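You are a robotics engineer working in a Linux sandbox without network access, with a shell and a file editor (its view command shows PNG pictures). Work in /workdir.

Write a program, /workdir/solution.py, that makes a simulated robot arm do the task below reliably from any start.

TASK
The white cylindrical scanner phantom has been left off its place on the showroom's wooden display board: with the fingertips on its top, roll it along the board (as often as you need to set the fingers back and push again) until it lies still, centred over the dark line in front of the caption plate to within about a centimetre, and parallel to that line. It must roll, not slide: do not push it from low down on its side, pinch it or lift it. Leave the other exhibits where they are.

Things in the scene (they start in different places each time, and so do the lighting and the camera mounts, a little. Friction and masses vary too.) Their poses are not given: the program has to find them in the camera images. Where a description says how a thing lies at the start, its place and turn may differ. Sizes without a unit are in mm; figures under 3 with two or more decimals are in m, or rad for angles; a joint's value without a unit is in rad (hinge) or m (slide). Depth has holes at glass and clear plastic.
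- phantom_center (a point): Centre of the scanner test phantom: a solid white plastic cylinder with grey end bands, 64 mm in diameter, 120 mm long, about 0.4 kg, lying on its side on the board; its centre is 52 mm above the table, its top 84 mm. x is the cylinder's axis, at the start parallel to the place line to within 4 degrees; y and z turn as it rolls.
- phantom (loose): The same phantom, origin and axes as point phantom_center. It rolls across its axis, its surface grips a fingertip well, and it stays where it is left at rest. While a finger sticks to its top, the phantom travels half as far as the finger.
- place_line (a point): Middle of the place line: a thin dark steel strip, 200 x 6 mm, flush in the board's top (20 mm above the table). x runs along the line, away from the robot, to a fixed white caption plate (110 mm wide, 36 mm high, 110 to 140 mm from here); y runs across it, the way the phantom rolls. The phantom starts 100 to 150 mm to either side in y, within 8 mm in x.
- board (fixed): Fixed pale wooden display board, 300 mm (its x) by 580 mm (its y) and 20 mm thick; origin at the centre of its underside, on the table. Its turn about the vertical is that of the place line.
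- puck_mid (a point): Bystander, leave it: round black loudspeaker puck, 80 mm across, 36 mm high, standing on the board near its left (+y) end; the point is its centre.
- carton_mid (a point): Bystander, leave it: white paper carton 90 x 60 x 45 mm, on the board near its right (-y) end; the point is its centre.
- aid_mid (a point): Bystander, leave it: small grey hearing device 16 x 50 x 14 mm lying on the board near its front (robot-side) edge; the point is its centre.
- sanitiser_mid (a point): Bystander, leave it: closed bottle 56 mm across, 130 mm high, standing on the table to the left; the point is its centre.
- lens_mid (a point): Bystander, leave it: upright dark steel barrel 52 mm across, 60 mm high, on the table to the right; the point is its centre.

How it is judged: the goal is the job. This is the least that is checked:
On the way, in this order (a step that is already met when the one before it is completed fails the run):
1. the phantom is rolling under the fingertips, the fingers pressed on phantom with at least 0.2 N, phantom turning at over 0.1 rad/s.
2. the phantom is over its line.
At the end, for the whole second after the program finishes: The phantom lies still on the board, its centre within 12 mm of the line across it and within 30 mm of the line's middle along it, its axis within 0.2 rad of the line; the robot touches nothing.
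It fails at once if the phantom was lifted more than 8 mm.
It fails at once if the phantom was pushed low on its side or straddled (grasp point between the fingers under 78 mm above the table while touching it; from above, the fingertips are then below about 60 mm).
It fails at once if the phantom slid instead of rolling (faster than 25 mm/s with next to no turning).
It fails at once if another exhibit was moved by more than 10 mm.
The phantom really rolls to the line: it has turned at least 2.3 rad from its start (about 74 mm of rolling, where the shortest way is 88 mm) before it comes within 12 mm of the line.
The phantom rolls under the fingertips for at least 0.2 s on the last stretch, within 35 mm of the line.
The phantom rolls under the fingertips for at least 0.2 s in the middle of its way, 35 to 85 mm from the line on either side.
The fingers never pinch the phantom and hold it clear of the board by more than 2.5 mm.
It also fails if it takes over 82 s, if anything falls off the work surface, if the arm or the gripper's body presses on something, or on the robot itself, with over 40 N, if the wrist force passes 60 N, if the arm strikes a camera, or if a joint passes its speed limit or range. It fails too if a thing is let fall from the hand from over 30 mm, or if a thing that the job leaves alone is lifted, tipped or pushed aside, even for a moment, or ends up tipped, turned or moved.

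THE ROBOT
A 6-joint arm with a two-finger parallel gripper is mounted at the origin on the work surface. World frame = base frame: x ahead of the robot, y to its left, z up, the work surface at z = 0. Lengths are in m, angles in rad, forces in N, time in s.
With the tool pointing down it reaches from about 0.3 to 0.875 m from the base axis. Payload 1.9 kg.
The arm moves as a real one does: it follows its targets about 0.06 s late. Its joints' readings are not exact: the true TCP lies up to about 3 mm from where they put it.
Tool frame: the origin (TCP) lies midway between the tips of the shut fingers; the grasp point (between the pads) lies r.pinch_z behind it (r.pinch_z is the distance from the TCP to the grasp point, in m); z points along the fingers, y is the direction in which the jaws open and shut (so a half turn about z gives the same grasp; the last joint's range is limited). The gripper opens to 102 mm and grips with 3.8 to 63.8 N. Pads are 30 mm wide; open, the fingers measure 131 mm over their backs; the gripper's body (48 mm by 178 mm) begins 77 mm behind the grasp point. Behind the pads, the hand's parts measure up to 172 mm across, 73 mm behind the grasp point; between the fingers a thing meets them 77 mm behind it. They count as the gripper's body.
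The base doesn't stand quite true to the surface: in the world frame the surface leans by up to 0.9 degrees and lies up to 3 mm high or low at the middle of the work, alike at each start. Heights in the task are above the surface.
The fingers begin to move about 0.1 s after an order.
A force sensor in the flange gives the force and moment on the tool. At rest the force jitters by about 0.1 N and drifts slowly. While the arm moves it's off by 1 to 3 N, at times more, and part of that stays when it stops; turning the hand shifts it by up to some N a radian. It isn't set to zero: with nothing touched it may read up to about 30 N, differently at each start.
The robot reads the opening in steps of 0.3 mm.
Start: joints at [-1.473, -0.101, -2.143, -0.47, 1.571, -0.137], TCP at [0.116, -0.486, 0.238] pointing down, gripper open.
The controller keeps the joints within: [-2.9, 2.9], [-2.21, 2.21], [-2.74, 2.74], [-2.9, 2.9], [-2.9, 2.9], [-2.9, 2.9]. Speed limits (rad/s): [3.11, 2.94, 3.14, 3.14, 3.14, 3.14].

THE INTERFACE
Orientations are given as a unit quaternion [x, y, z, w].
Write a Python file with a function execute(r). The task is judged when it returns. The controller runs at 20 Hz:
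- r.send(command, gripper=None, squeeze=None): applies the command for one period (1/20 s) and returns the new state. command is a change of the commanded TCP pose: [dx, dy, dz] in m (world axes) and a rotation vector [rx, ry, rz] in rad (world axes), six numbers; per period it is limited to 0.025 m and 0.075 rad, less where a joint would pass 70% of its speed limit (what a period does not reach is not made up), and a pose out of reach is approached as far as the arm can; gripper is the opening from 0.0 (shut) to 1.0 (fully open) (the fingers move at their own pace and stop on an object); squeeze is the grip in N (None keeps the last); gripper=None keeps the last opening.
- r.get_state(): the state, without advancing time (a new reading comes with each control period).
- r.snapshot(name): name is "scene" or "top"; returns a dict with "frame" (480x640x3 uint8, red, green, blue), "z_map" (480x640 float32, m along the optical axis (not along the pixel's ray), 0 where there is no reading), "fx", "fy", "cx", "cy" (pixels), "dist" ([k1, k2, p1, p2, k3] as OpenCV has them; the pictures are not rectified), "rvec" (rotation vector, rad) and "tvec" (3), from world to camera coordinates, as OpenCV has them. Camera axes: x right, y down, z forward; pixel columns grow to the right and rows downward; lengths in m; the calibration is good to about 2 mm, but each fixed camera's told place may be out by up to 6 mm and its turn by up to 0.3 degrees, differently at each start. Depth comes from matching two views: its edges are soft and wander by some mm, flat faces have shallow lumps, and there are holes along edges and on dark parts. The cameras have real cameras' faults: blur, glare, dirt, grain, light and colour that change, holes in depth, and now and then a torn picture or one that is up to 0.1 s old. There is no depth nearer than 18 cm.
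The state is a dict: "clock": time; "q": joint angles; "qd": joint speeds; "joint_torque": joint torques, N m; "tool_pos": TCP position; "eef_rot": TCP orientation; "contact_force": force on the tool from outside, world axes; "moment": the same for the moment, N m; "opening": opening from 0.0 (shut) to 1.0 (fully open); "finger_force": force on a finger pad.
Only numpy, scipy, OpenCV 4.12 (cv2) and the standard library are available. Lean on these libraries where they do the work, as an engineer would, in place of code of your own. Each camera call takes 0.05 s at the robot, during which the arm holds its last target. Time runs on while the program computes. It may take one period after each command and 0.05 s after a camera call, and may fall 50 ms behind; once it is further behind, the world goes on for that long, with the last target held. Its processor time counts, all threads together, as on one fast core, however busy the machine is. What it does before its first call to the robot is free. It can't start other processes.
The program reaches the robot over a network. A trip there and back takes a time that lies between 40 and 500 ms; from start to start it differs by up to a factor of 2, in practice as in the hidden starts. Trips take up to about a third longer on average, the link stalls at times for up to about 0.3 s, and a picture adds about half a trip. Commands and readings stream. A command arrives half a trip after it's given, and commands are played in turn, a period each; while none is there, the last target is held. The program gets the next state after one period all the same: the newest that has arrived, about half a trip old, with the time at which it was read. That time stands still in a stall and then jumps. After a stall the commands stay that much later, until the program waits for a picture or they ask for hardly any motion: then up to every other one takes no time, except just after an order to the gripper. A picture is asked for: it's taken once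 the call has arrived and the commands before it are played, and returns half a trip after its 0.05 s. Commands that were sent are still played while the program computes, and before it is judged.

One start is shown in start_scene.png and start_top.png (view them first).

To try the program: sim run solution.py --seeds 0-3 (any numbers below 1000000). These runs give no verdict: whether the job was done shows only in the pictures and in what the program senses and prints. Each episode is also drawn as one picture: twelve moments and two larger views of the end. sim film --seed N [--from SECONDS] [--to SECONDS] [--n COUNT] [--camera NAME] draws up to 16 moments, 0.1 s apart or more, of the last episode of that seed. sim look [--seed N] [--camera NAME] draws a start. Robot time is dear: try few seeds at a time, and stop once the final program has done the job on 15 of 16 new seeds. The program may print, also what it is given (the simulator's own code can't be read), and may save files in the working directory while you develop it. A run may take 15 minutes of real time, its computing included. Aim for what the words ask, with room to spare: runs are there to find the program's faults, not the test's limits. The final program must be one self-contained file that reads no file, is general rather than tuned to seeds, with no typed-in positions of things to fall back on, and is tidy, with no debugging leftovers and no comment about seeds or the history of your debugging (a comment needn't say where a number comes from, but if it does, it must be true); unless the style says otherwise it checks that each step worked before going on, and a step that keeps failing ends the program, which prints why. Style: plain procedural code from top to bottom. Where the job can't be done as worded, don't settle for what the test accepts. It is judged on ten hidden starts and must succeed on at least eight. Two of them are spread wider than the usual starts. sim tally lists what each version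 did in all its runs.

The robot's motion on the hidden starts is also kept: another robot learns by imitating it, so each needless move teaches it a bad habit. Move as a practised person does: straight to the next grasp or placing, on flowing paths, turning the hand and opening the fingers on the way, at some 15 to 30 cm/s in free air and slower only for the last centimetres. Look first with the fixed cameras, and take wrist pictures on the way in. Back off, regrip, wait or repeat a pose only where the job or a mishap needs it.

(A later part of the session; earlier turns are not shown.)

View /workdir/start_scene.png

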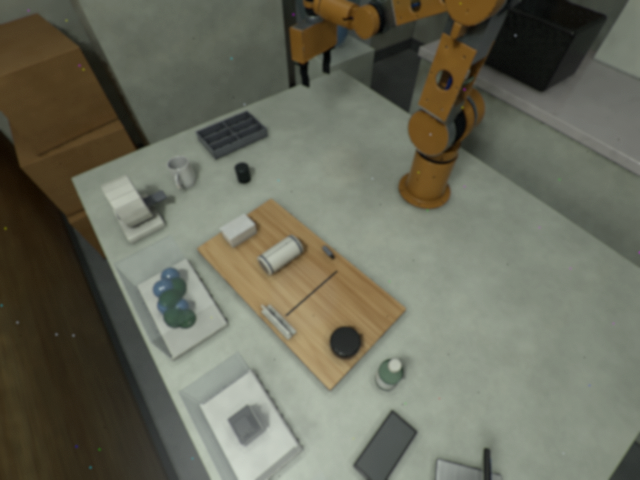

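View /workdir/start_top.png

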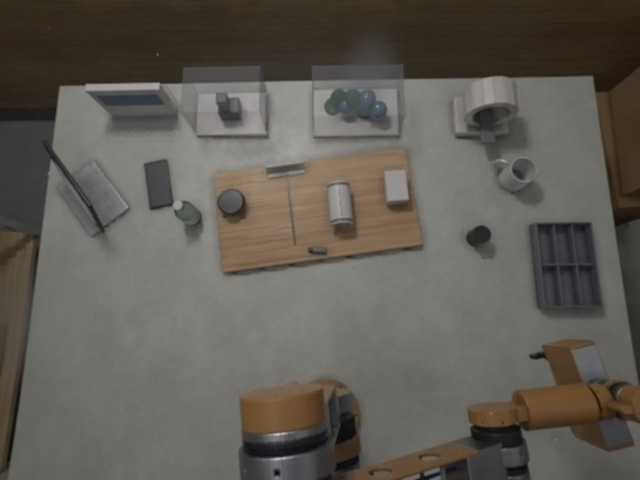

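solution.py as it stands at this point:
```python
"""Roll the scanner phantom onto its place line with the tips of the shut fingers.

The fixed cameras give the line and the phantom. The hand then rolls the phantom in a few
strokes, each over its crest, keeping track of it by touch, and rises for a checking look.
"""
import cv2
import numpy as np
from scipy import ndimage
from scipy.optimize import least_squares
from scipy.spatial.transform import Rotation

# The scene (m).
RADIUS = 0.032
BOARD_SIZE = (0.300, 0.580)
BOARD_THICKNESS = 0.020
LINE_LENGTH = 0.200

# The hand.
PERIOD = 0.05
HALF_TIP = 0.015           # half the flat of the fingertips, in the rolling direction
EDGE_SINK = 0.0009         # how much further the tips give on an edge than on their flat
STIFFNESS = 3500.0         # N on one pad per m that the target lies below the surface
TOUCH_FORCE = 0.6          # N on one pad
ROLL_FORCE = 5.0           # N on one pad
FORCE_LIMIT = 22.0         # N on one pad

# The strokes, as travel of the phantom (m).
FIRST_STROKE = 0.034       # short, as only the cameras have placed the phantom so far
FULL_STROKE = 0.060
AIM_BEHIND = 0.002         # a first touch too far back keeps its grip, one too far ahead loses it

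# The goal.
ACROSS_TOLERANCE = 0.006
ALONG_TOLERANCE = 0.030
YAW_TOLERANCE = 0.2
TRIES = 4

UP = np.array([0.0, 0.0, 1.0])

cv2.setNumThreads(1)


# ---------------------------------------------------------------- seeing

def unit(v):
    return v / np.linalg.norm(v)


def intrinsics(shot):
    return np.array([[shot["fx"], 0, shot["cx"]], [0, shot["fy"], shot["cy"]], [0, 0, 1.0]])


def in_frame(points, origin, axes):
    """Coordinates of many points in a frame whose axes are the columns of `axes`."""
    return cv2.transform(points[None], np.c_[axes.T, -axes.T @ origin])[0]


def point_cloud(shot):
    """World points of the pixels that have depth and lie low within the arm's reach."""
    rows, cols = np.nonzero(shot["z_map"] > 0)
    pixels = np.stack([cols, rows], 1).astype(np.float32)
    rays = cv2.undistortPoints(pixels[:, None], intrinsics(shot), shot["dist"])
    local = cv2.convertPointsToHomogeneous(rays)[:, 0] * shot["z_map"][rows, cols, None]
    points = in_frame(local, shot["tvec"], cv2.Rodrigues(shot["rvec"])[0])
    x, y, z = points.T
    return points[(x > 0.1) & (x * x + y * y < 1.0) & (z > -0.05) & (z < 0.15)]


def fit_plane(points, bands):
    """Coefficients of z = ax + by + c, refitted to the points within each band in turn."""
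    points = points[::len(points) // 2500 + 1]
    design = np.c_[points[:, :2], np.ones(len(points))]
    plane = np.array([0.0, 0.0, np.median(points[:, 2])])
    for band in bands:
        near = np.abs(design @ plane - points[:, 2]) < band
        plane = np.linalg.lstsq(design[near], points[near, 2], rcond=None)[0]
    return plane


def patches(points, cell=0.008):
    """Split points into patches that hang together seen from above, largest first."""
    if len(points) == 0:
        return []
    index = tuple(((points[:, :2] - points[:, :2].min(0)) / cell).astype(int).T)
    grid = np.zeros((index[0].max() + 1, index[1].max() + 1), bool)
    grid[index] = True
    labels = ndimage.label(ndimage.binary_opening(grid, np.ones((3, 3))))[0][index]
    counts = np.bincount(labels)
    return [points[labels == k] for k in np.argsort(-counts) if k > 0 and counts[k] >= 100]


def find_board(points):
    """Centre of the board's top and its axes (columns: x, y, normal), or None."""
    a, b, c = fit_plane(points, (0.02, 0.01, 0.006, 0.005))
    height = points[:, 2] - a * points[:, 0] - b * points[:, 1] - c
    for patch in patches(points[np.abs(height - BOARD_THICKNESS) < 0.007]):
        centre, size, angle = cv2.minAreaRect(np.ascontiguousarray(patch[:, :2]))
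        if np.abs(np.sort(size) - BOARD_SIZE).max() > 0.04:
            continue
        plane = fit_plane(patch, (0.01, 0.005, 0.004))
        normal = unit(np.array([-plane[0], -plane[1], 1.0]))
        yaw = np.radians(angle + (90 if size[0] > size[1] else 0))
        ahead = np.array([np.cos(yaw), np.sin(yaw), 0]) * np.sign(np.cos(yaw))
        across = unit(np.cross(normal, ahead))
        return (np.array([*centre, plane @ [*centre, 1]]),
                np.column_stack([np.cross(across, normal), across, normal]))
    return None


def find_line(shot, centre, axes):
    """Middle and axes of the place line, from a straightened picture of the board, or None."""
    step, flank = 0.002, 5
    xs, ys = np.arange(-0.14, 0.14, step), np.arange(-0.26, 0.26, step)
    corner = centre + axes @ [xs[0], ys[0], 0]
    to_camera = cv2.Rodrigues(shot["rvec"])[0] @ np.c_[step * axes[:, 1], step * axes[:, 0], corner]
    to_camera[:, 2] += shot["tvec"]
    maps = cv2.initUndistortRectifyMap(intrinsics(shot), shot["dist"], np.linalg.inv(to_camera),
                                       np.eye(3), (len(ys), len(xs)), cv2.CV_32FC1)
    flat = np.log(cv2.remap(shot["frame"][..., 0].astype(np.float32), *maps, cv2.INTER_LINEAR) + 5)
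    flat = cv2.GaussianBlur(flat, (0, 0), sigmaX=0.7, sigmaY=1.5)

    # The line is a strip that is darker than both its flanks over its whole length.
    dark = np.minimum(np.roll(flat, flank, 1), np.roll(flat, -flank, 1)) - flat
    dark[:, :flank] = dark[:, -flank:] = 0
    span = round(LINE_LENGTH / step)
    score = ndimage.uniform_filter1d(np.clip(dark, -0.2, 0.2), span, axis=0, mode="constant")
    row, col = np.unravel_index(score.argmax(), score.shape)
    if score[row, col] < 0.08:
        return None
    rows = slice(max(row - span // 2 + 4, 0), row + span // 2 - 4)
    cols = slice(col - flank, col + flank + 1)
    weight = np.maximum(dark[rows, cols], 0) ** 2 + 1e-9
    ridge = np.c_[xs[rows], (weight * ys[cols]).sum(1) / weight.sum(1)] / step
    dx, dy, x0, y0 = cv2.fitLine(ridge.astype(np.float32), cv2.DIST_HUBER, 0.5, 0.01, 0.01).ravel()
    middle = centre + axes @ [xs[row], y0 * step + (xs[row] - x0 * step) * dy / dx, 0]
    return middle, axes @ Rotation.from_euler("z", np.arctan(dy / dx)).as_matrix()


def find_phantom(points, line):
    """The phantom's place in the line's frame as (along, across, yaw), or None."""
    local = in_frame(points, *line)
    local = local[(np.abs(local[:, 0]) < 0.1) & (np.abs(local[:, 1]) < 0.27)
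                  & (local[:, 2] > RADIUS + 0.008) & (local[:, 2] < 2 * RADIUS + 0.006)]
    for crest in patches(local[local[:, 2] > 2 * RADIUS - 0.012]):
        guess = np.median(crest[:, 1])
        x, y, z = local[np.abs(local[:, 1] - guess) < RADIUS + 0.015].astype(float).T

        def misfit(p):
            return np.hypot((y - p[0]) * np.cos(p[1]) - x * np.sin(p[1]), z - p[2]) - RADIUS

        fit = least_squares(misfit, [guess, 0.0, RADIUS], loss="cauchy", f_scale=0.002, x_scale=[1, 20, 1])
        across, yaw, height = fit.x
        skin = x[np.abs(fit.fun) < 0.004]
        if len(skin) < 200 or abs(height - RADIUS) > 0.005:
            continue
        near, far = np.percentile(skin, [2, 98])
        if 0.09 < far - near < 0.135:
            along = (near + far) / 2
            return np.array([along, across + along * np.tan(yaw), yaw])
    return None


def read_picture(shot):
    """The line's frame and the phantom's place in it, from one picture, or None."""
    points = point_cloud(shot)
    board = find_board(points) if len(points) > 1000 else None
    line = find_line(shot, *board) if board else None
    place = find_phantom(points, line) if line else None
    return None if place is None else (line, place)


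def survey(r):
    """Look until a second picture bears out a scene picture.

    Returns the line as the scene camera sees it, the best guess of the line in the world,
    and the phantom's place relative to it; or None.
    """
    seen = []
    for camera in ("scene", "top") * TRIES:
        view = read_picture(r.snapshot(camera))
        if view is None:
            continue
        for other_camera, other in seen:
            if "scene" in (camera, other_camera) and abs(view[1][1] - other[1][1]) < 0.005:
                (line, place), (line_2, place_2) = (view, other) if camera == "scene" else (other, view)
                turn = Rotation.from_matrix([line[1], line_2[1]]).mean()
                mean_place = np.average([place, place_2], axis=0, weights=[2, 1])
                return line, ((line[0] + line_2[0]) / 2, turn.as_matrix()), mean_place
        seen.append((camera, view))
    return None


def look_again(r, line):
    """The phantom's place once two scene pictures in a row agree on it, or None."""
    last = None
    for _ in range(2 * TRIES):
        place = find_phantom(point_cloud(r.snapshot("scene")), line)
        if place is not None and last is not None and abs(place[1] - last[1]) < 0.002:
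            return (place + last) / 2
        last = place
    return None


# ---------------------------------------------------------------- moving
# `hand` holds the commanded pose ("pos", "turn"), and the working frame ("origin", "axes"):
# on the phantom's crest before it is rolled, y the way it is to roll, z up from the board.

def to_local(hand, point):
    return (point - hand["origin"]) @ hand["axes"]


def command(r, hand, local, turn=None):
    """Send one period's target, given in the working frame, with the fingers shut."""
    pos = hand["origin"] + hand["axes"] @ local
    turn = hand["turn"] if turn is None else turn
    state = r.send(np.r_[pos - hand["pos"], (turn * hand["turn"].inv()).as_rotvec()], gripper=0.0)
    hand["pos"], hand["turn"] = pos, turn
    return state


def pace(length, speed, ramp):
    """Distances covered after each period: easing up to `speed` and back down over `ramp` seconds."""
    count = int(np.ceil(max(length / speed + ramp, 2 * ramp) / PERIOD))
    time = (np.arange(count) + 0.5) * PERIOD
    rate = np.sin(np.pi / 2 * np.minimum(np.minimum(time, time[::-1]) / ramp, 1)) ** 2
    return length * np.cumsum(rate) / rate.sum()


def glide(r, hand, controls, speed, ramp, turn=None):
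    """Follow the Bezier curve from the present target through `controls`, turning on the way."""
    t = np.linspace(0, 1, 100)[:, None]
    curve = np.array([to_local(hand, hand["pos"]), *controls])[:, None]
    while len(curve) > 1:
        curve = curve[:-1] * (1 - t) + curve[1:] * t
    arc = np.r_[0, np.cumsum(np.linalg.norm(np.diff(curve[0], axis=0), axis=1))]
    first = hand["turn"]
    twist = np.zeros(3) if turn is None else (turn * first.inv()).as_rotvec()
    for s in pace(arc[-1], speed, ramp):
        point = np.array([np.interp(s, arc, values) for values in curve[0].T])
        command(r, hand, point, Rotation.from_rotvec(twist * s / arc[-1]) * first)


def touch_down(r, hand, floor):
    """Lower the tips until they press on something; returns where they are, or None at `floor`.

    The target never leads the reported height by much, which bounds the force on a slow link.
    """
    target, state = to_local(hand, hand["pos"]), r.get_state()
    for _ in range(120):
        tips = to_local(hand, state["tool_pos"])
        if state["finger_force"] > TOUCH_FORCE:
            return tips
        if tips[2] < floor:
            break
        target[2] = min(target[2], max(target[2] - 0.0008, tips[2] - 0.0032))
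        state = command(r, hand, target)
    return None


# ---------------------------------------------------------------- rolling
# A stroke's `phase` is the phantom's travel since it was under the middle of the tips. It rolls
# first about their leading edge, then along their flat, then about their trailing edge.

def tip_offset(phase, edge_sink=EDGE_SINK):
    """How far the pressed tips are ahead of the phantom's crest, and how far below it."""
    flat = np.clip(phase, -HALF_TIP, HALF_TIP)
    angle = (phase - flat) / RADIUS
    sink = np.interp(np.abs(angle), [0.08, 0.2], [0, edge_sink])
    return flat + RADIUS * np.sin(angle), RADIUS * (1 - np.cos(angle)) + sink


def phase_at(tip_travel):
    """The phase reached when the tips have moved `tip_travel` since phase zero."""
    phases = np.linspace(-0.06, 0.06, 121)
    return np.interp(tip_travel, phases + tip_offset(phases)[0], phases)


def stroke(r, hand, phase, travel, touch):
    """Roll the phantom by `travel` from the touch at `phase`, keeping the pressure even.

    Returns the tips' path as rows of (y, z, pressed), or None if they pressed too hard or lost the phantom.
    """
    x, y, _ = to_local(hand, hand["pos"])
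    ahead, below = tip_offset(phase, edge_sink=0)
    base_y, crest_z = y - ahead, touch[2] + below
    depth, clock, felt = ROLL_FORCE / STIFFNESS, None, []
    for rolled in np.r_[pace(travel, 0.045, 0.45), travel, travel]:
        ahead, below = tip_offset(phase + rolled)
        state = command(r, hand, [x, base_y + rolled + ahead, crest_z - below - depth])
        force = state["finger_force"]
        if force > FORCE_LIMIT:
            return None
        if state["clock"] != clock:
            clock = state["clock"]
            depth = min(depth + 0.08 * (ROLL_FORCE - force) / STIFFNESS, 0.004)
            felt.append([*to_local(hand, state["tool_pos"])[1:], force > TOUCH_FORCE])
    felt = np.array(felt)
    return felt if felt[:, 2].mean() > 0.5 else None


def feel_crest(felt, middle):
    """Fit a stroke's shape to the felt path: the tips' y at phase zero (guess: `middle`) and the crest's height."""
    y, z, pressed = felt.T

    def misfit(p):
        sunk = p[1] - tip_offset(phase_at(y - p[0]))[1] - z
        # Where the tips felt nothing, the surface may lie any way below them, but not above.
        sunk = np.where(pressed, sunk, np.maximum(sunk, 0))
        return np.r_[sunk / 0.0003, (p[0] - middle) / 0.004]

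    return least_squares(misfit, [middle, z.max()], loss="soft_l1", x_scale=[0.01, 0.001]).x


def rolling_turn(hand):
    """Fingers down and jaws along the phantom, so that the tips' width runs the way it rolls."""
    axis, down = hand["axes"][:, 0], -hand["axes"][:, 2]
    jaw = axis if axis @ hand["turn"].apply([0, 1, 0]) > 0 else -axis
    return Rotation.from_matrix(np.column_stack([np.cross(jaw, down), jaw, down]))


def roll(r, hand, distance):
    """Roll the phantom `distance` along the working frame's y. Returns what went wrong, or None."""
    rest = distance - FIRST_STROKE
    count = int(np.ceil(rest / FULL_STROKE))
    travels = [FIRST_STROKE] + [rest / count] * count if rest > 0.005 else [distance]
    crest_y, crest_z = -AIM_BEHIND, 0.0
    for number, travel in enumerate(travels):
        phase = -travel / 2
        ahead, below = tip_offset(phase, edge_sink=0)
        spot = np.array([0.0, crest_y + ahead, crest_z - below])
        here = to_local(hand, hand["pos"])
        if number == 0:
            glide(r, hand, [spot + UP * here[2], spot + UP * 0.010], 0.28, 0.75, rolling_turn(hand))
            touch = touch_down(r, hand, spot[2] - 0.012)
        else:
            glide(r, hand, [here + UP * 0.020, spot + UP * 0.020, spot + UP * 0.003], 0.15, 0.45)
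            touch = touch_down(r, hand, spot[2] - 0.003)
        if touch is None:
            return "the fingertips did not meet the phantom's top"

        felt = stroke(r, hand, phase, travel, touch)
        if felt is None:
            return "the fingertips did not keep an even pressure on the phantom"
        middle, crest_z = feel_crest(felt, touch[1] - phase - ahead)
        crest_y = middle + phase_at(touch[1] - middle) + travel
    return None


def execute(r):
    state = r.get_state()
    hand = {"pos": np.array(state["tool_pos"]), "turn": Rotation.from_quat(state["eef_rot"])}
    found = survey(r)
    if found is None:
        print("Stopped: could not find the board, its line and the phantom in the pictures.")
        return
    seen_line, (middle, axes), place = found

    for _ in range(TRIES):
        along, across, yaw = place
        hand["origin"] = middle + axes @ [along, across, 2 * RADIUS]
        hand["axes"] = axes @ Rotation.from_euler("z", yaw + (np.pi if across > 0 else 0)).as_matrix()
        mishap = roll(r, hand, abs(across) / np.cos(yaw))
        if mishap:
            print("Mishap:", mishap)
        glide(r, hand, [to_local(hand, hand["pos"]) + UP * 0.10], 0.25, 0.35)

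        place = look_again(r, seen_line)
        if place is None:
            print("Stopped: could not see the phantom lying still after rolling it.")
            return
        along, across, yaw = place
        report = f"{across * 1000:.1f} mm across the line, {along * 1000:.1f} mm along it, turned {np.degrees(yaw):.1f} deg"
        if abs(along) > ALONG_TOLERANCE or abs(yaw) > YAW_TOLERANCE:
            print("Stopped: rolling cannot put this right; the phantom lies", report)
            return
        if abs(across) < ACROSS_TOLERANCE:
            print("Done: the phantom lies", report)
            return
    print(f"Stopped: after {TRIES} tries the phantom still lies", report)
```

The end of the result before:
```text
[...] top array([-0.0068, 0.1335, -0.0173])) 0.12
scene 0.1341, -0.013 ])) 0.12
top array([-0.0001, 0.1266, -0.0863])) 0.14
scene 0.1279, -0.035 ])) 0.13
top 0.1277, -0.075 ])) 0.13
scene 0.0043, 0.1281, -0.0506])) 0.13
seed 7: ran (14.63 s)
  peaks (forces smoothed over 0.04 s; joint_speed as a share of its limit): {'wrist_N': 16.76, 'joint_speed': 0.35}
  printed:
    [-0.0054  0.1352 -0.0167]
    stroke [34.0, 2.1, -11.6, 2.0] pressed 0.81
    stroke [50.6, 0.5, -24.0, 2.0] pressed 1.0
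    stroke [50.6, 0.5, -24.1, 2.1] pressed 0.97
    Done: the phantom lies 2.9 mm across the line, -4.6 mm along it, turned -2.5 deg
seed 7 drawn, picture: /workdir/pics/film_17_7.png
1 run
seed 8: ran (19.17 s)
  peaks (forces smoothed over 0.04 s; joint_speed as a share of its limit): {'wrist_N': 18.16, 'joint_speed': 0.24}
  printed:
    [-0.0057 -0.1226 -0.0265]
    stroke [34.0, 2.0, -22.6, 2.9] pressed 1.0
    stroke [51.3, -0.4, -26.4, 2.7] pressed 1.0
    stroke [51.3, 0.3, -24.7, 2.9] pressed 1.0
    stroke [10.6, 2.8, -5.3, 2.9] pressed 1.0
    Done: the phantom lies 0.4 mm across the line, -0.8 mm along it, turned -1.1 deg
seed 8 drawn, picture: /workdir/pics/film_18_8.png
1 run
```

```bash
cd /workdir; sed -i 's/UP \* 0.10\], 0.25, 0.35)/UP * 0.10], 0.25, 0.5)/' solution.py
cat solution.py > dev.py; cat >> dev.py <<'E'

_command, _execute, LOG = command, execute, []
def command(r, hand, local, turn=None):
    s = _command(r, hand, local, turn); LOG.append([s["clock"], *to_local(hand, s["tool_pos"]), s["finger_force"]]); return s
def execute(r):
    _execute(r); a = np.array(LOG); a = a[np.r_[True, np.diff(a[:, 0]) > .01]]
    v = np.diff(a[:, 1:4], axis=0) / np.diff(a[:, 0])[:, None] * 1000; c = np.maximum(a[1:, 4], a[:-1, 4]) > .3
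    still = c & (np.abs(v[:, 1]) < 15)
    print("axial tip speed in contact", np.abs(v[c, 0]).max().round(1), "when not rolling", np.abs(v[still, 0]).max().round(1),
          "lowest tips below crest", a[a[:, 4] > .3, 3].min().round(4), "peak speed", np.linalg.norm(v, axis=1).max().round())
E
sim run dev.py --seeds 0-1; sed -n '/^# -* moving/,$p' solution.py
```

```text
seed 0: ran (15.25 s)
  peaks (forces smoothed over 0.04 s; joint_speed as a share of its limit): {'wrist_N': 13.92, 'joint_speed': 0.28}
  printed:
    Done: the phantom lies 0.3 mm across the line, -2.6 mm along it, turned -4.2 deg
    axial tip speed in contact 26.4 when not rolling 26.4 lowest tips below crest -0.0036 peak speed 282.0
seed 1: ran (14.54 s)
  peaks (forces smoothed over 0.04 s; joint_speed as a share of its limit): {'wrist_N': 24.83, 'joint_speed': 0.31}
  printed:
    Done: the phantom lies 3.7 mm across the line, -2.3 mm along it, turned 0.1 deg
    axial tip speed in contact 27.3 when not rolling 27.3 lowest tips below crest 0.0027 peak speed 284.0
seed 0 drawn, picture: /workdir/pics/film_20_0.png
seed 1 drawn, picture: /workdir/pics/film_20_1.png
2 run
# ---------------------------------------------------------------- moving
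# `hand` holds the commanded pose ("pos", "turn"), and the working frame ("origin", "axes"):
# on the phantom's crest before it is rolled, y the way it is to roll, z up from the board.

def to_local(hand, point):
    return (point - hand["origin"]) @ hand["axes"]


def command(r, hand, local, turn=None):
    """Send one period's target, given in the working frame, with the fingers shut."""
    pos = hand["origin"] + hand["axes"] @ local
    turn = hand["turn"] if turn is None else turn
    state = r.send(np.r_[pos - hand["pos"], (turn * hand["turn"].inv()).as_rotvec()], gripper=0.0)
    hand["pos"], hand["turn"] = pos, turn
    return state


def pace(length, speed, ramp):
    """Distances covered after each period: easing up to `speed` and back down over `ramp` seconds."""
    count = int(np.ceil(max(length / speed + ramp, 2 * ramp) / PERIOD))
    time = (np.arange(count) + 0.5) * PERIOD
    rate = np.sin(np.pi / 2 * np.minimum(np.minimum(time, time[::-1]) / ramp, 1)) ** 2
    return length * np.cumsum(rate) / rate.sum()


def glide(r, hand, controls, speed, ramp, turn=None):
    """Follow the Bezier curve from the present target through `controls`, turning on the way."""
    t = np.linspace(0, 1, 100)[:, None]
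    curve = np.array([to_local(hand, hand["pos"]), *controls])[:, None]
    while len(curve) > 1:
        curve = curve[:-1] * (1 - t) + curve[1:] * t
    arc = np.r_[0, np.cumsum(np.linalg.norm(np.diff(curve[0], axis=0), axis=1))]
    first = hand["turn"]
    twist = np.zeros(3) if turn is None else (turn * first.inv()).as_rotvec()
    for s in pace(arc[-1], speed, ramp):
        point = np.array([np.interp(s, arc, values) for values in curve[0].T])
        command(r, hand, point, Rotation.from_rotvec(twist * s / arc[-1]) * first)


def touch_down(r, hand, floor):
    """Lower the tips until they press on something; returns where they are, or None at `floor`.

    The target never leads the reported height by much, which bounds the force on a slow link.
    """
    target, state = to_local(hand, hand["pos"]), r.get_state()
    for _ in range(120):
        tips = to_local(hand, state["tool_pos"])
        if state["finger_force"] > TOUCH_FORCE:
            return tips
        if tips[2] < floor:
            break
        target[2] = min(target[2], max(target[2] - 0.0008, tips[2] - 0.0032))
        state = command(r, hand, target)
    return None


# ---------------------------------------------------------------- rolling
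# A stroke's `phase` is the phantom's travel since it was under the middle of the tips. It rolls
# first about their leading edge, then along their flat, then about their trailing edge.

def tip_offset(phase, edge_sink=EDGE_SINK):
    """How far the pressed tips are ahead of the phantom's crest, and how far below it."""
    flat = np.clip(phase, -HALF_TIP, HALF_TIP)
    angle = (phase - flat) / RADIUS
    sink = np.interp(np.abs(angle), [0.08, 0.2], [0, edge_sink])
    return flat + RADIUS * np.sin(angle), RADIUS * (1 - np.cos(angle)) + sink


def phase_at(tip_travel):
    """The phase reached when the tips have moved `tip_travel` since phase zero."""
    phases = np.linspace(-0.06, 0.06, 121)
    return np.interp(tip_travel, phases + tip_offset(phases)[0], phases)


def stroke(r, hand, phase, travel, touch):
    """Roll the phantom by `travel` from the touch at `phase`, keeping the pressure even.

    Returns the tips' path as rows of (y, z, pressed), or None if they pressed too hard or lost the phantom.
    """
    x, y, _ = to_local(hand, hand["pos"])
    ahead, below = tip_offset(phase, edge_sink=0)
    base_y, crest_z = y - ahead, touch[2] + below
    depth, clock, felt = ROLL_FORCE / STIFFNESS, None, []
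    for rolled in np.r_[pace(travel, 0.045, 0.45), travel, travel]:
        ahead, below = tip_offset(phase + rolled)
        state = command(r, hand, [x, base_y + rolled + ahead, crest_z - below - depth])
        force = state["finger_force"]
        if force > FORCE_LIMIT:
            return None
        if state["clock"] != clock:
            clock = state["clock"]
            depth = min(depth + 0.08 * (ROLL_FORCE - force) / STIFFNESS, 0.004)
            felt.append([*to_local(hand, state["tool_pos"])[1:], force > TOUCH_FORCE])
    felt = np.array(felt)
    return felt if felt[:, 2].mean() > 0.5 else None


def feel_crest(felt, middle):
    """Fit a stroke's shape to the felt path: the tips' y at phase zero (guess: `middle`) and the crest's height."""
    y, z, pressed = felt.T

    def misfit(p):
        sunk = p[1] - tip_offset(phase_at(y - p[0]))[1] - z
        # Where the tips felt nothing, the surface may lie any way below them, but not above.
        sunk = np.where(pressed, sunk, np.maximum(sunk, 0))
        return np.r_[sunk / 0.0003, (p[0] - middle) / 0.004]

    return least_squares(misfit, [middle, z.max()], loss="soft_l1", x_scale=[0.01, 0.001]).x


def rolling_turn(hand):
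    """Fingers down and jaws along the phantom, so that the tips' width runs the way it rolls."""
    axis, down = hand["axes"][:, 0], -hand["axes"][:, 2]
    jaw = axis if axis @ hand["turn"].apply([0, 1, 0]) > 0 else -axis
    return Rotation.from_matrix(np.column_stack([np.cross(jaw, down), jaw, down]))


def roll(r, hand, distance):
    """Roll the phantom `distance` along the working frame's y. Returns what went wrong, or None."""
    rest = distance - FIRST_STROKE
    count = int(np.ceil(rest / FULL_STROKE))
    travels = [FIRST_STROKE] + [rest / count] * count if rest > 0.005 else [distance]
    crest_y, crest_z = -AIM_BEHIND, 0.0
    for number, travel in enumerate(travels):
        phase = -travel / 2
        ahead, below = tip_offset(phase, edge_sink=0)
        spot = np.array([0.0, crest_y + ahead, crest_z - below])
        here = to_local(hand, hand["pos"])
        if number == 0:
            glide(r, hand, [spot + UP * here[2], spot + UP * 0.010], 0.28, 0.75, rolling_turn(hand))
            touch = touch_down(r, hand, spot[2] - 0.012)
        else:
            glide(r, hand, [here + UP * 0.020, spot + UP * 0.020, spot + UP * 0.003], 0.15, 0.45)
            touch = touch_down(r, hand, spot[2] - 0.003)
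        if touch is None:
            return "the fingertips did not meet the phantom's top"

        felt = stroke(r, hand, phase, travel, touch)
        if felt is None:
            return "the fingertips did not keep an even pressure on the phantom"
        middle, crest_z = feel_crest(felt, touch[1] - phase - ahead)
        crest_y = middle + phase_at(touch[1] - middle) + travel
    return None


def execute(r):
    state = r.get_state()
    hand = {"pos": np.array(state["tool_pos"]), "turn": Rotation.from_quat(state["eef_rot"])}
    found = survey(r)
    if found is None:
        print("Stopped: could not find the board, its line and the phantom in the pictures.")
        return
    seen_line, (middle, axes), place = found

    for _ in range(TRIES):
        along, across, yaw = place
        hand["origin"] = middle + axes @ [along, across, 2 * RADIUS]
        hand["axes"] = axes @ Rotation.from_euler("z", yaw + (np.pi if across > 0 else 0)).as_matrix()
        mishap = roll(r, hand, abs(across) / np.cos(yaw))
        if mishap:
            print("Mishap:", mishap)
        glide(r, hand, [to_local(hand, hand["pos"]) + UP * 0.10], 0.25, 0.5)

        place = look_again(r, seen_line)
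        if place is None:
            print("Stopped: could not see the phantom lying still after rolling it.")
            return
        along, across, yaw = place
        report = f"{across * 1000:.1f} mm across the line, {along * 1000:.1f} mm along it, turned {np.degrees(yaw):.1f} deg"
        if abs(along) > ALONG_TOLERANCE or abs(yaw) > YAW_TOLERANCE:
            print("Stopped: rolling cannot put this right; the phantom lies", report)
            return
        if abs(across) < ACROSS_TOLERANCE:
            print("Done: the phantom lies", report)
            return
    print(f"Stopped: after {TRIES} tries the phantom still lies", report)
```

```bash
cd /workdir; cat > wrap2.txt <<'E'

_command, _execute, LOG = command, execute, []
def command(r, hand, local, turn=None):
    import sys
    s = _command(r, hand, local, turn); LOG.append([s["clock"], *to_local(hand, s["tool_pos"]), s["finger_force"], *local, *s["contact_force"] @ hand["axes"]]); return s
def execute(r):
    _execute(r); a = np.array(LOG); a = a[np.r_[True, np.diff(a[:, 0]) > .01]]
    v = np.diff(a[:, 1:4], axis=0) / np.diff(a[:, 0])[:, None] * 1000; c = np.maximum(a[1:, 4], a[:-1, 4]) > .3
    still = c & (np.abs(v[:, 1]) < 15); i0 = np.argmax(c); a[:, 8:] -= a[i0 - 4:i0, 8:].mean(0)
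    np.save("data/a_%d.npy" % abs(LOG[0][8] * 1000), a)
    print("axial tip speed in contact", np.abs(v[c, 0]).max().round(1), "when not rolling", np.abs(v[still, 0]).max().round(1),
          "max Fx/(Fz+3.5)", (np.abs(a[1:, 8]) / (np.abs(a[1:, 10]) + 3.5))[c].max().round(2), "pressed", int(c.sum()))
E
cat solution.py wrap2.txt > dev.py; sim run dev.py --seeds 0-1
cat > pa.py <<'E'
import numpy as np,glob
for f in glob.glob('data/a_*.npy'):
    a=np.load(f); print(f); c=a[:,4]>.3; ed=np.nonzero(np.diff(c.astype(int)))[0]; k=sorted({j for e in ed[:4] for j in range(e-4,e+7) if c[j] or c[j-1] or c[j+1] or c[j+2]})
    for j in k: print('%.2f'%a[j,0],(a[j,1:4]*1000).round(2),'ff %.1f'%a[j,4],'cmd',(a[j,5:8]*1000).round(1),a[j,8:].round(1),'vx %.0f'%((a[j,1]-a[j-1,1])/(a[j,0]-a[j-1,0])*1000))
E
python3 pa.py
```

```text
seed 0: ran (15.25 s)
  peaks (forces smoothed over 0.04 s; joint_speed as a share of its limit): {'wrist_N': 13.92, 'joint_speed': 0.28}
  printed:
    Done: the phantom lies 0.3 mm across the line, -2.6 mm along it, turned -4.2 deg
    axial tip speed in contact 26.4 when not rolling 26.4 max Fx/(Fz+3.5) 0.5 pressed 115
seed 1: ran (14.54 s)
  peaks (forces smoothed over 0.04 s; joint_speed as a share of its limit): {'wrist_N': 24.83, 'joint_speed': 0.31}
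  printed:
    Done: the phantom lies 3.7 mm across the line, -2.3 mm along it, turned 0.1 deg
    axial tip speed in contact 27.3 when not rolling 27.3 max Fx/(Fz+3.5) 0.45 pressed 120
seed 0 drawn, picture: /workdir/pics/film_22_0.png
seed 1 drawn, picture: /workdir/pics/film_22_1.png
2 run
data/a_426.npy
4.45 [  0.04 -18.51   5.64] ff 0.0 cmd [  0.  -19.    2.4] [0.2 0.2 0.1] vx -7
4.50 [ -0.26 -18.5    5.35] ff 0.0 cmd [  0.  -19.    2.4] [-0.2  0.1  0.6] vx -6
4.55 [ -0.33 -18.5    4.61] ff 1.4 cmd [  0.  -19.    2.2] [-0.1 -0.2  2.9] vx -2
4.60 [ -0.57 -18.54   3.96] ff 3.5 cmd [  0.  -19.    3.2] [ 1.2 -0.6  7.1] vx -5
4.65 [ -0.64 -18.56   3.55] ff 4.0 cmd [  0.  -18.7   3.2] [ 1.5 -0.5  8.2] vx -1
4.70 [ -0.66 -18.55   3.47] ff 3.5 cmd [  0.  -17.9   3.2] [ 1.7 -0.7  7. ] vx -0
4.75 [ -0.6  -18.54   3.72] ff 2.4 cmd [  0.  -16.5   3.1] [ 0.8 -0.8  4.9] vx 1
4.80 [ -0.61 -18.37   4.08] ff 1.9 cmd [  0.  -14.4   3.1] [ 1.  -0.8  4.3] vx -0
5.99 [-2.11 50.33  6.4 ] ff 5.5 cmd [ 0.  49.   3.8] [-3.  -0.3 11. ] vx 0
6.05 [-2.12 50.33  6.41] ff 5.5 cmd [ 0.  48.9  4.8] [-3.3 -0.4 11. ] vx -0
6.10 [-2.12 50.33  6.41] ff 5.5 cmd [ 0.  48.7  6.5] [-3.1 -0.3 11.2] vx -0
6.15 [-2.06 50.32  6.44] ff 4.1 cmd [ 0.  48.   9.1] [-4.1 -0.3  8.2] vx 1
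6.20 [-1.46 50.21  6.46] ff 3.2 cmd [ 0.  46.2 12.3] [-3.2 -0.6  6.4] vx 12
6.25 [-0.1  49.94  6.58] ff 0.3 cmd [ 0.  43.1 15.4] [-1.1 -0.4  0.9] vx 27
7.09 [-0.53 16.29  7.11] ff 0.0 cmd [ 0.  15.7  4. ] [-0.4  0.3  0.2] vx -4
7.15 [-0.37 16.31  6.05] ff 0.0 cmd [ 0.  15.7  3.9] [-0.2 -0.3  0.3] vx 3
7.20 [-0.05 16.29  5.05] ff 0.8 cmd [ 0.  15.7  3.1] [-0.2  0.1  1.1] vx 6
7.25 [-0.1  16.26  4.76] ff 1.4 cmd [ 0.  15.8  2.7] [-0.   0.   2.8] vx -1
7.30 [-0.22 16.27  4.79] ff 1.2 cmd [ 0.  16.1  2.7] [0.8 0.3 2.2] vx -2
7.35 [-0.45 16.3   4.69] ff 1.8 cmd [ 0.  16.8  2.7] [1.7 0.1 4. ] vx -5
7.40 [-0.53 16.31  4.3 ] ff 3.0 cmd [ 0.  18.3  2.9] [ 1.6 -0.3  6.3] vx -2
7.45 [-0.55 16.48  4.02] ff 3.5 cmd [ 0.  20.4  3.1] [ 1.5 -0.9  7.3] vx -0
9.05 [-2.0000e-02  1.1787e+02  2.7900e+00] ff 3.2 cmd [  0.  116.4   3.7] [-1.7  1.   6.6] vx -0
9.10 [-2.0000e-02  1.1786e+02  2.8000e+00] ff 3.2 cmd [  0.  115.8   6. ] [-1.6  0.9  6.6] vx -0
9.15 [2.0000e-02 1.1784e+02 2.9100e+00] ff 2.6 cmd [  0.  114.    9.1] [-2.7  0.9  5.5] vx 1
9.20 [  0.5  117.67   3.25] ff 1.5 cmd [  0.  110.6  12.3] [-2.9  0.6  3.2] vx 10
9.24 [  1.36 117.17   3.9 ] ff 0.3 cmd [  0.  105.5  15.2] [-1.5  0.5  0.3] vx 21
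9.30 [  2.41 115.33   6.26] ff 0.0 cmd [ 0.  99.2 17.3] [-0.7  0.3 -1. ] vx 18
data/a_3418.npy
5.11 [ -0.15 -18.51  -0.29] ff 0.0 cmd [  0.  -19.   -2.8] [0.4 0.1 0.1] vx -0
5.15 [ -0.18 -18.51  -0.89] ff 0.0 cmd [  0.  -19.   -3.5] [ 0.6  0.3 -0.2] vx -1
5.20 [ -0.19 -18.52  -1.66] ff 1.1 cmd [  0.  -19.   -4.1] [0.5 0.6 1.6] vx -0
5.26 [ -0.62 -18.98  -1.88] ff 4.8 cmd [  0.  -19.   -3.1] [ 3.7 -0.3 10.1] vx -7
5.31 [ -0.97 -19.15  -1.94] ff 6.1 cmd [  0.  -18.7  -3.1] [ 4.1 -0.8 12. ] vx -7
5.36 [ -0.97 -19.14  -1.87] ff 4.0 cmd [  0.  -17.9  -3. ] [ 3.8 -0.7  8.3] vx -0
5.41 [ -0.93 -19.05  -1.74] ff 2.1 cmd [  0.  -16.5  -3. ] [ 1.7 -0.8  4.3] vx 1
5.45 [ -0.88 -18.73  -1.75] ff 2.5 cmd [  0.  -14.4  -3.1] [ 1.  -0.6  5.4] vx 1
6.61 [-1.21 48.92 -1.38] ff 5.1 cmd [ 0.  49.  -3.1] [ 4.  -0.5 10.1] vx 0
6.66 [-1.21 48.91 -1.38] ff 5.1 cmd [ 0.  49.  -2.7] [ 4.1 -0.5 10.3] vx -0
6.71 [-1.21 48.91 -1.38] ff 5.1 cmd [ 0.  48.9 -1.7] [ 4.2 -0.4 10.1] vx 0
6.75 [-1.2  48.91 -1.34] ff 3.9 cmd [ 0.  48.6  0.2] [ 3.4 -0.6  7.9] vx 0
6.81 [-1.03 49.18 -1.14] ff 0.7 cmd [ 0.  47.6  3. ] [-1.5 -0.3  1.2] vx 3
6.86 [-0.19 49.51 -0.91] ff 0.0 cmd [ 0.  45.5  6.2] [-0.2 -0.5 -0.3] vx 17
7.86 [-0.15 11.79 -1.78] ff 0.0 cmd [ 0.  11.3 -4.2] [-0.4 -0.3  0.1] vx 4
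7.90 [-0.26 11.75 -1.96] ff 0.0 cmd [ 0.  11.3 -5. ] [-0.2 -0.7  0.3] vx -3
7.96 [-0.49 11.62 -2.43] ff 1.1 cmd [ 0.  11.3 -5.2] [ 0.6 -0.5  2.3] vx -4
8.00 [-0.68 11.48 -2.88] ff 2.5 cmd [ 0.  11.3 -4.8] [ 1.8 -0.7  5.2] vx -4
8.06 [-0.84 11.37 -3.42] ff 3.8 cmd [ 0.  11.6 -4.8] [ 1.7 -1.4  7.5] vx -3
8.10 [-0.84 11.37 -3.53] ff 3.4 cmd [ 0.  12.4 -4.7] [ 1.5 -1.4  7. ] vx 0
8.16 [-0.85 11.38 -3.51] ff 3.3 cmd [ 0.  13.8 -4.6] [ 1.8 -1.4  6.8] vx -0
8.20 [-0.84 11.63 -3.51] ff 3.5 cmd [ 0.  15.9 -4.2] [ 1.7 -1.5  7.3] vx 0
9.65 [ -1.17 102.67  -3.6 ] ff 3.3 cmd [  0.  101.9  -4.6] [1.1 0.7 6.3] vx -0
9.70 [ -1.17 102.67  -3.6 ] ff 3.3 cmd [  0.  101.9  -3.4] [1.1 0.6 6.3] vx -0
9.76 [ -1.17 102.67  -3.6 ] ff 3.2 cmd [  0.  101.4  -1.3] [1.1 0.7 6.1] vx -0
9.81 [ -1.17 102.66  -3.42] ff 2.3 cmd [  0.  100.1   1.6] [0.8 0.4 4.2] vx 0
9.86 [ -0.82 102.74  -3.03] ff 1.2 cmd [ 0.  97.2  4.9] [-1.4  0.1  2.1] vx 7
9.91 [  0.14 102.82  -2.27] ff 0.1 cmd [ 0.  92.9  7.9] [-0.2 -0.  -0.6] vx 19
```

```bash
cd /workdir; python3 - <<'E'
s=open('solution.py').read()
def rep(a,b):
    global s
    assert a in s,a
    s=s.replace(a,b)
rep("for rolled in np.r_[pace(travel, 0.045, 0.45), travel, travel]:","for rolled in pace(travel, 0.045, 0.45):")
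rep("""    felt = np.array(felt)
""","""
    # Ease off, or the arm would spring back and drag the phantom along its axis.
    end = to_local(hand, hand["pos"])
    for rise in np.linspace(0, depth + 0.002, 7)[1:]:
        command(r, hand, end + UP * rise)
    felt = np.array(felt)
""")
rep("keeping the pressure even.","keeping the pressure even, and let go.")
rep("[here + UP * 0.020, spot + UP * 0.020,","[here + UP * 0.016, spot + UP * 0.020,")
open('solution.py','w').write(s)
E
cat solution.py wrap2.txt > dev.py; sim run dev.py --seeds 0-1
```

```text
seed 0: ran (15.86 s)
  peaks (forces smoothed over 0.04 s; joint_speed as a share of its limit): {'wrist_N': 13.43, 'joint_speed': 0.28}
  printed:
    Done: the phantom lies 0.8 mm across the line, -2.7 mm along it, turned -4.5 deg
    axial tip speed in contact 7.7 when not rolling 7.7 max Fx/(Fz+3.5) 0.41 pressed 106
seed 1: ran (15.2 s)
  peaks (forces smoothed over 0.04 s; joint_speed as a share of its limit): {'wrist_N': 24.83, 'joint_speed': 0.31}
  printed:
    Done: the phantom lies -0.6 mm across the line, -1.4 mm along it, turned 0.6 deg
    axial tip speed in contact 24.9 when not rolling 11.1 max Fx/(Fz+3.5) 0.42 pressed 116
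seed 0 drawn, picture: /workdir/pics/film_24_0.png
seed 1 drawn, picture: /workdir/pics/film_24_1.png
2 run
```

```bash
cd /workdir; sim run solution.py --seeds 100-107 | grep -v drawn
```

```text
seed 100: ran (14.87 s)
  peaks (forces smoothed over 0.04 s; joint_speed as a share of its limit): {'wrist_N': 20.47, 'joint_speed': 0.29}
  printed:
    Done: the phantom lies -0.1 mm across the line, 11.7 mm along it, turned -0.1 deg
seed 101: ran (15.94 s, 0.06 s of it while the program computed)
  peaks (forces smoothed over 0.04 s; joint_speed as a share of its limit): {'wrist_N': 15.13, 'joint_speed': 0.25}
  printed:
    Done: the phantom lies -0.7 mm across the line, -3.8 mm along it, turned 0.4 deg
seed 102: ran (15.57 s, 0.09 s of it while the program computed)
  peaks (forces smoothed over 0.04 s; joint_speed as a share of its limit): {'wrist_N': 16.01, 'joint_speed': 0.27}
  printed:
    Done: the phantom lies 0.7 mm across the line, -9.8 mm along it, turned -2.7 deg
seed 103: ran (14.46 s, 0.07 s of it while the program computed)
  peaks (forces smoothed over 0.04 s; joint_speed as a share of its limit): {'wrist_N': 16.81, 'joint_speed': 0.26}
  printed:
    Done: the phantom lies 0.9 mm across the line, 2.8 mm along it, turned 0.5 deg
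seed 104: ran (14.71 s, 0.05 s of it while the program computed)
  peaks (forces smoothed over 0.04 s; joint_speed as a share of its limit): {'wrist_N': 11.33, 'joint_speed': 0.26}
  printed:
    Done: the phantom lies 0.5 mm across the line, 5.4 mm along it, turned 0.1 deg
seed 105: ran (15.73 s, 0.06 s of it while the program computed)
  peaks (forces smoothed over 0.04 s; joint_speed as a share of its limit): {'wrist_N': 19.2, 'joint_speed': 0.27}
  printed:
    Done: the phantom lies -0.0 mm across the line, 2.4 mm along it, turned 0.4 deg
seed 106: ran (14.76 s)
  peaks (forces smoothed over 0.04 s; joint_speed as a share of its limit): {'wrist_N': 17.58, 'joint_speed': 0.24}
  printed:
    Done: the phantom lies 1.1 mm across the line, 0.8 mm along it, turned -2.3 deg
seed 107: ran (14.91 s, 0.06 s of it while the program computed)
  peaks (forces smoothed over 0.04 s; joint_speed as a share of its limit): {'wrist_N': 15.1, 'joint_speed': 0.3}
  printed:
    Done: the phantom lies -0.5 mm across the line, 4.8 mm along it, turned -2.0 deg
8 run
```

```bash
cd /workdir; sim run solution.py --seeds 108-115 | grep -v drawn; python3 - <<'E'
import cv2,glob,numpy as np
ims=[]
for s in range(100,116):
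    im=cv2.imread(sorted(glob.glob(f'pics/film_*_{s}.png'))[-1]); a=im[675+150:675+400,600+170:600+430].copy()
    cv2.putText(a,str(s),(4,16),0,.5,(0,255,255)); ims.append(a)
cv2.imwrite('v.png',cv2.resize(np.vstack([np.hstack(ims[i:i+4]) for i in range(0,16,4)]),None,fx=1.5,fy=1.5,interpolation=cv2.INTER_CUBIC))
E
sim tally
```

View /workdir/v.png

```text
seed 108: ran (14.63 s)
  peaks (forces smoothed over 0.04 s; joint_speed as a share of its limit): {'wrist_N': 12.91, 'joint_speed': 0.27}
  printed:
    Done: the phantom lies 0.2 mm across the line, 3.8 mm along it, turned -0.0 deg
seed 109: ran (14.08 s, 0.06 s of it while the program computed)
  peaks (forces smoothed over 0.04 s; joint_speed as a share of its limit): {'wrist_N': 17.08, 'joint_speed': 0.29}
  printed:
    Done: the phantom lies 0.5 mm across the line, 0.2 mm along it, turned 1.8 deg
seed 110: ran (14.54 s, 0.05 s of it while the program computed)
  peaks (forces smoothed over 0.04 s; joint_speed as a share of its limit): {'wrist_N': 15.93, 'joint_speed': 0.24}
  printed:
    Done: the phantom lies 0.5 mm across the line, -1.1 mm along it, turned -0.4 deg
seed 111: ran (14.29 s, 0.05 s of it while the program computed)
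  peaks (forces smoothed over 0.04 s; joint_speed as a share of its limit): {'wrist_N': 18.74, 'joint_speed': 0.27}
  printed:
    Done: the phantom lies 1.2 mm across the line, -3.5 mm along it, turned 2.3 deg
seed 112: ran (14.76 s, 0.18 s of it while the program computed)
  peaks (forces smoothed over 0.04 s; joint_speed as a share of its limit): {'wrist_N': 19.46, 'joint_speed': 0.3}
  printed:
    Done: the phantom lies -0.7 mm across the line, -6.6 mm along it, turned 3.4 deg
seed 113: ran (15.14 s, 0.11 s of it while the program computed)
  peaks (forces smoothed over 0.04 s; joint_speed as a share of its limit): {'wrist_N': 15.62, 'joint_speed': 0.26}
  printed:
    Done: the phantom lies 0.3 mm across the line, 6.6 mm along it, turned -0.2 deg
seed 114: ran (15.5 s, 0.17 s of it while the program computed)
  peaks (forces smoothed over 0.04 s; joint_speed as a share of its limit): {'wrist_N': 15.8, 'joint_speed': 0.25}
  printed:
    Done: the phantom lies -0.4 mm across the line, 17.4 mm along it, turned -2.4 deg
seed 115: ran (15.25 s, 0.18 s of it while the program computed)
  peaks (forces smoothed over 0.04 s; joint_speed as a share of its limit): {'wrist_N': 16.76, 'joint_speed': 0.25}
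  printed:
    Done: the phantom lies 0.2 mm across the line, 0.7 mm along it, turned -2.0 deg
8 run
version 1, grab.py: 4 runs, on seeds 0-3; peak wrist force 0 N, highest fall 0 mm, largest shift of a thing to be left alone 0 mm
version 2, exp.py: 1 runs, on seeds 0; peak wrist force 11 N, highest fall 0 mm, largest shift of a thing to be left alone 0 mm
version 3, solution.py: 3 runs, on seeds 0-2; peak wrist force 22 N, highest fall 0 mm, largest shift of a thing to be left alone 0 mm
version 4, dev.py: 4 runs, on seeds 0-3; peak wrist force 20 N, highest fall 0 mm, largest shift of a thing to be left alone 0 mm
version 5, dev.py: 2 runs, on seeds 4-5; peak wrist force 21 N, highest fall 0 mm, largest shift of a thing to be left alone 0 mm
version 6, dev.py: 2 runs, on seeds 6-7; peak wrist force 22 N, highest fall 0 mm, largest shift of a thing to be left alone 0 mm
version 7, dev.py: 1 runs, on seeds 7; peak wrist force 17 N, highest fall 0 mm, largest shift of a thing to be left alone 0 mm
version 8, dev.py: 1 runs, on seeds 8; peak wrist force 18 N, highest fall 0 mm, largest shift of a thing to be left alone 0 mm
version 9, dev.py: 2 runs, on seeds 0-1; peak wrist force 25 N, highest fall 0 mm, largest shift of a thing to be left alone 0 mm
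version 10, dev.py: 2 runs, on seeds 0-1; peak wrist force 25 N, highest fall 0 mm, largest shift of a thing to be left alone 0 mm
version 11, dev.py: 2 runs, on seeds 0-1; peak wrist force 25 N, highest fall 0 mm, largest shift of a thing to be left alone 0 mm
version 12, solution.py as it stands: 16 runs, on seeds 100-115; peak wrist force 20 N, highest fall 0 mm, largest shift of a thing to be left alone 0 mm
```

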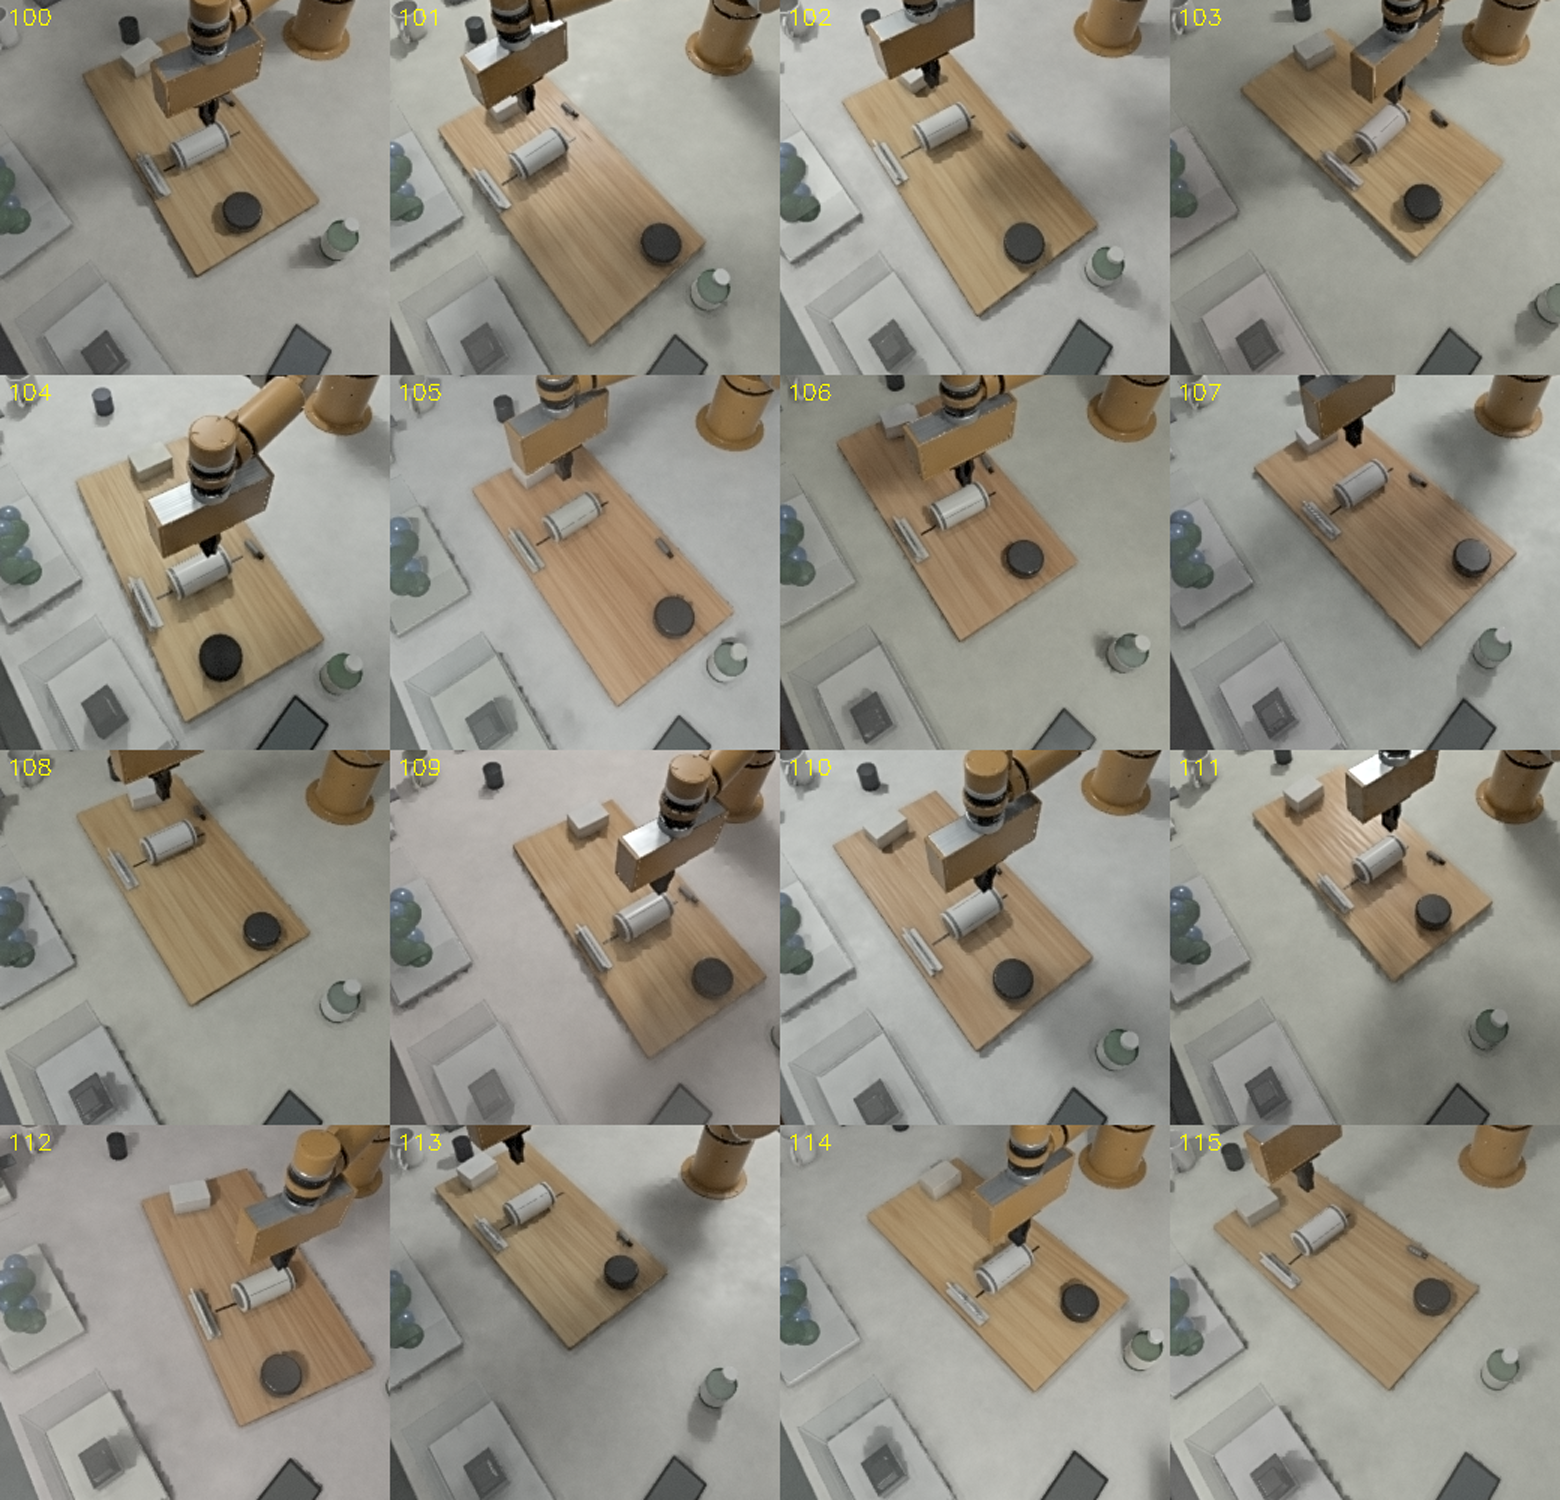

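```bash
cd /workdir; rm -rf data dev.py exp.py grab.py per.py t.py v2.py viz.py pl.py pr.py pa.py chk.py mk.py wrap*.txt v.png c.png __pycache__; ls; grep -nE 'print|open\(|pickle|LOG|seed' solution.py; sed -n 1,45p solution.py
```

```text
pics
solution.py
start_scene.png
start_top.png
359:        print("Stopped: could not find the board, its line and the phantom in the pictures.")
369:            print("Mishap:", mishap)
374:            print("Stopped: could not see the phantom lying still after rolling it.")
379:            print("Stopped: rolling cannot put this right; the phantom lies", report)
382:            print("Done: the phantom lies", report)
384:    print(f"Stopped: after {TRIES} tries the phantom still lies", report)
"""Roll the scanner phantom onto its place line with the tips of the shut fingers.

The fixed cameras give the line and the phantom. The hand then rolls the phantom in a few
strokes, each over its crest, keeping track of it by touch, and rises for a checking look.
"""
import cv2
import numpy as np
from scipy import ndimage
from scipy.optimize import least_squares
from scipy.spatial.transform import Rotation

# The scene (m).
RADIUS = 0.032
BOARD_SIZE = (0.300, 0.580)
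BOARD_THICKNESS = 0.020
LINE_LENGTH = 0.200

# The hand.
PERIOD = 0.05
HALF_TIP = 0.015           # half the flat of the fingertips, in the rolling direction
EDGE_SINK = 0.0009         # how much further the tips give on an edge than on their flat
STIFFNESS = 3500.0         # N on one pad per m that the target lies below the surface
TOUCH_FORCE = 0.6          # N on one pad
ROLL_FORCE = 5.0           # N on one pad
FORCE_LIMIT = 22.0         # N on one pad

# The strokes, as travel of the phantom (m).
FIRST_STROKE = 0.034       # short, as only the cameras have placed the phantom so far
FULL_STROKE = 0.060
AIM_BEHIND = 0.002         # a first touch too far back keeps its grip, one too far ahead loses it

# The goal.
ACROSS_TOLERANCE = 0.006
ALONG_TOLERANCE = 0.030
YAW_TOLERANCE = 0.2
TRIES = 4

UP = np.array([0.0, 0.0, 1.0])

cv2.setNumThreads(1)


# ---------------------------------------------------------------- seeing

def unit(v):
```

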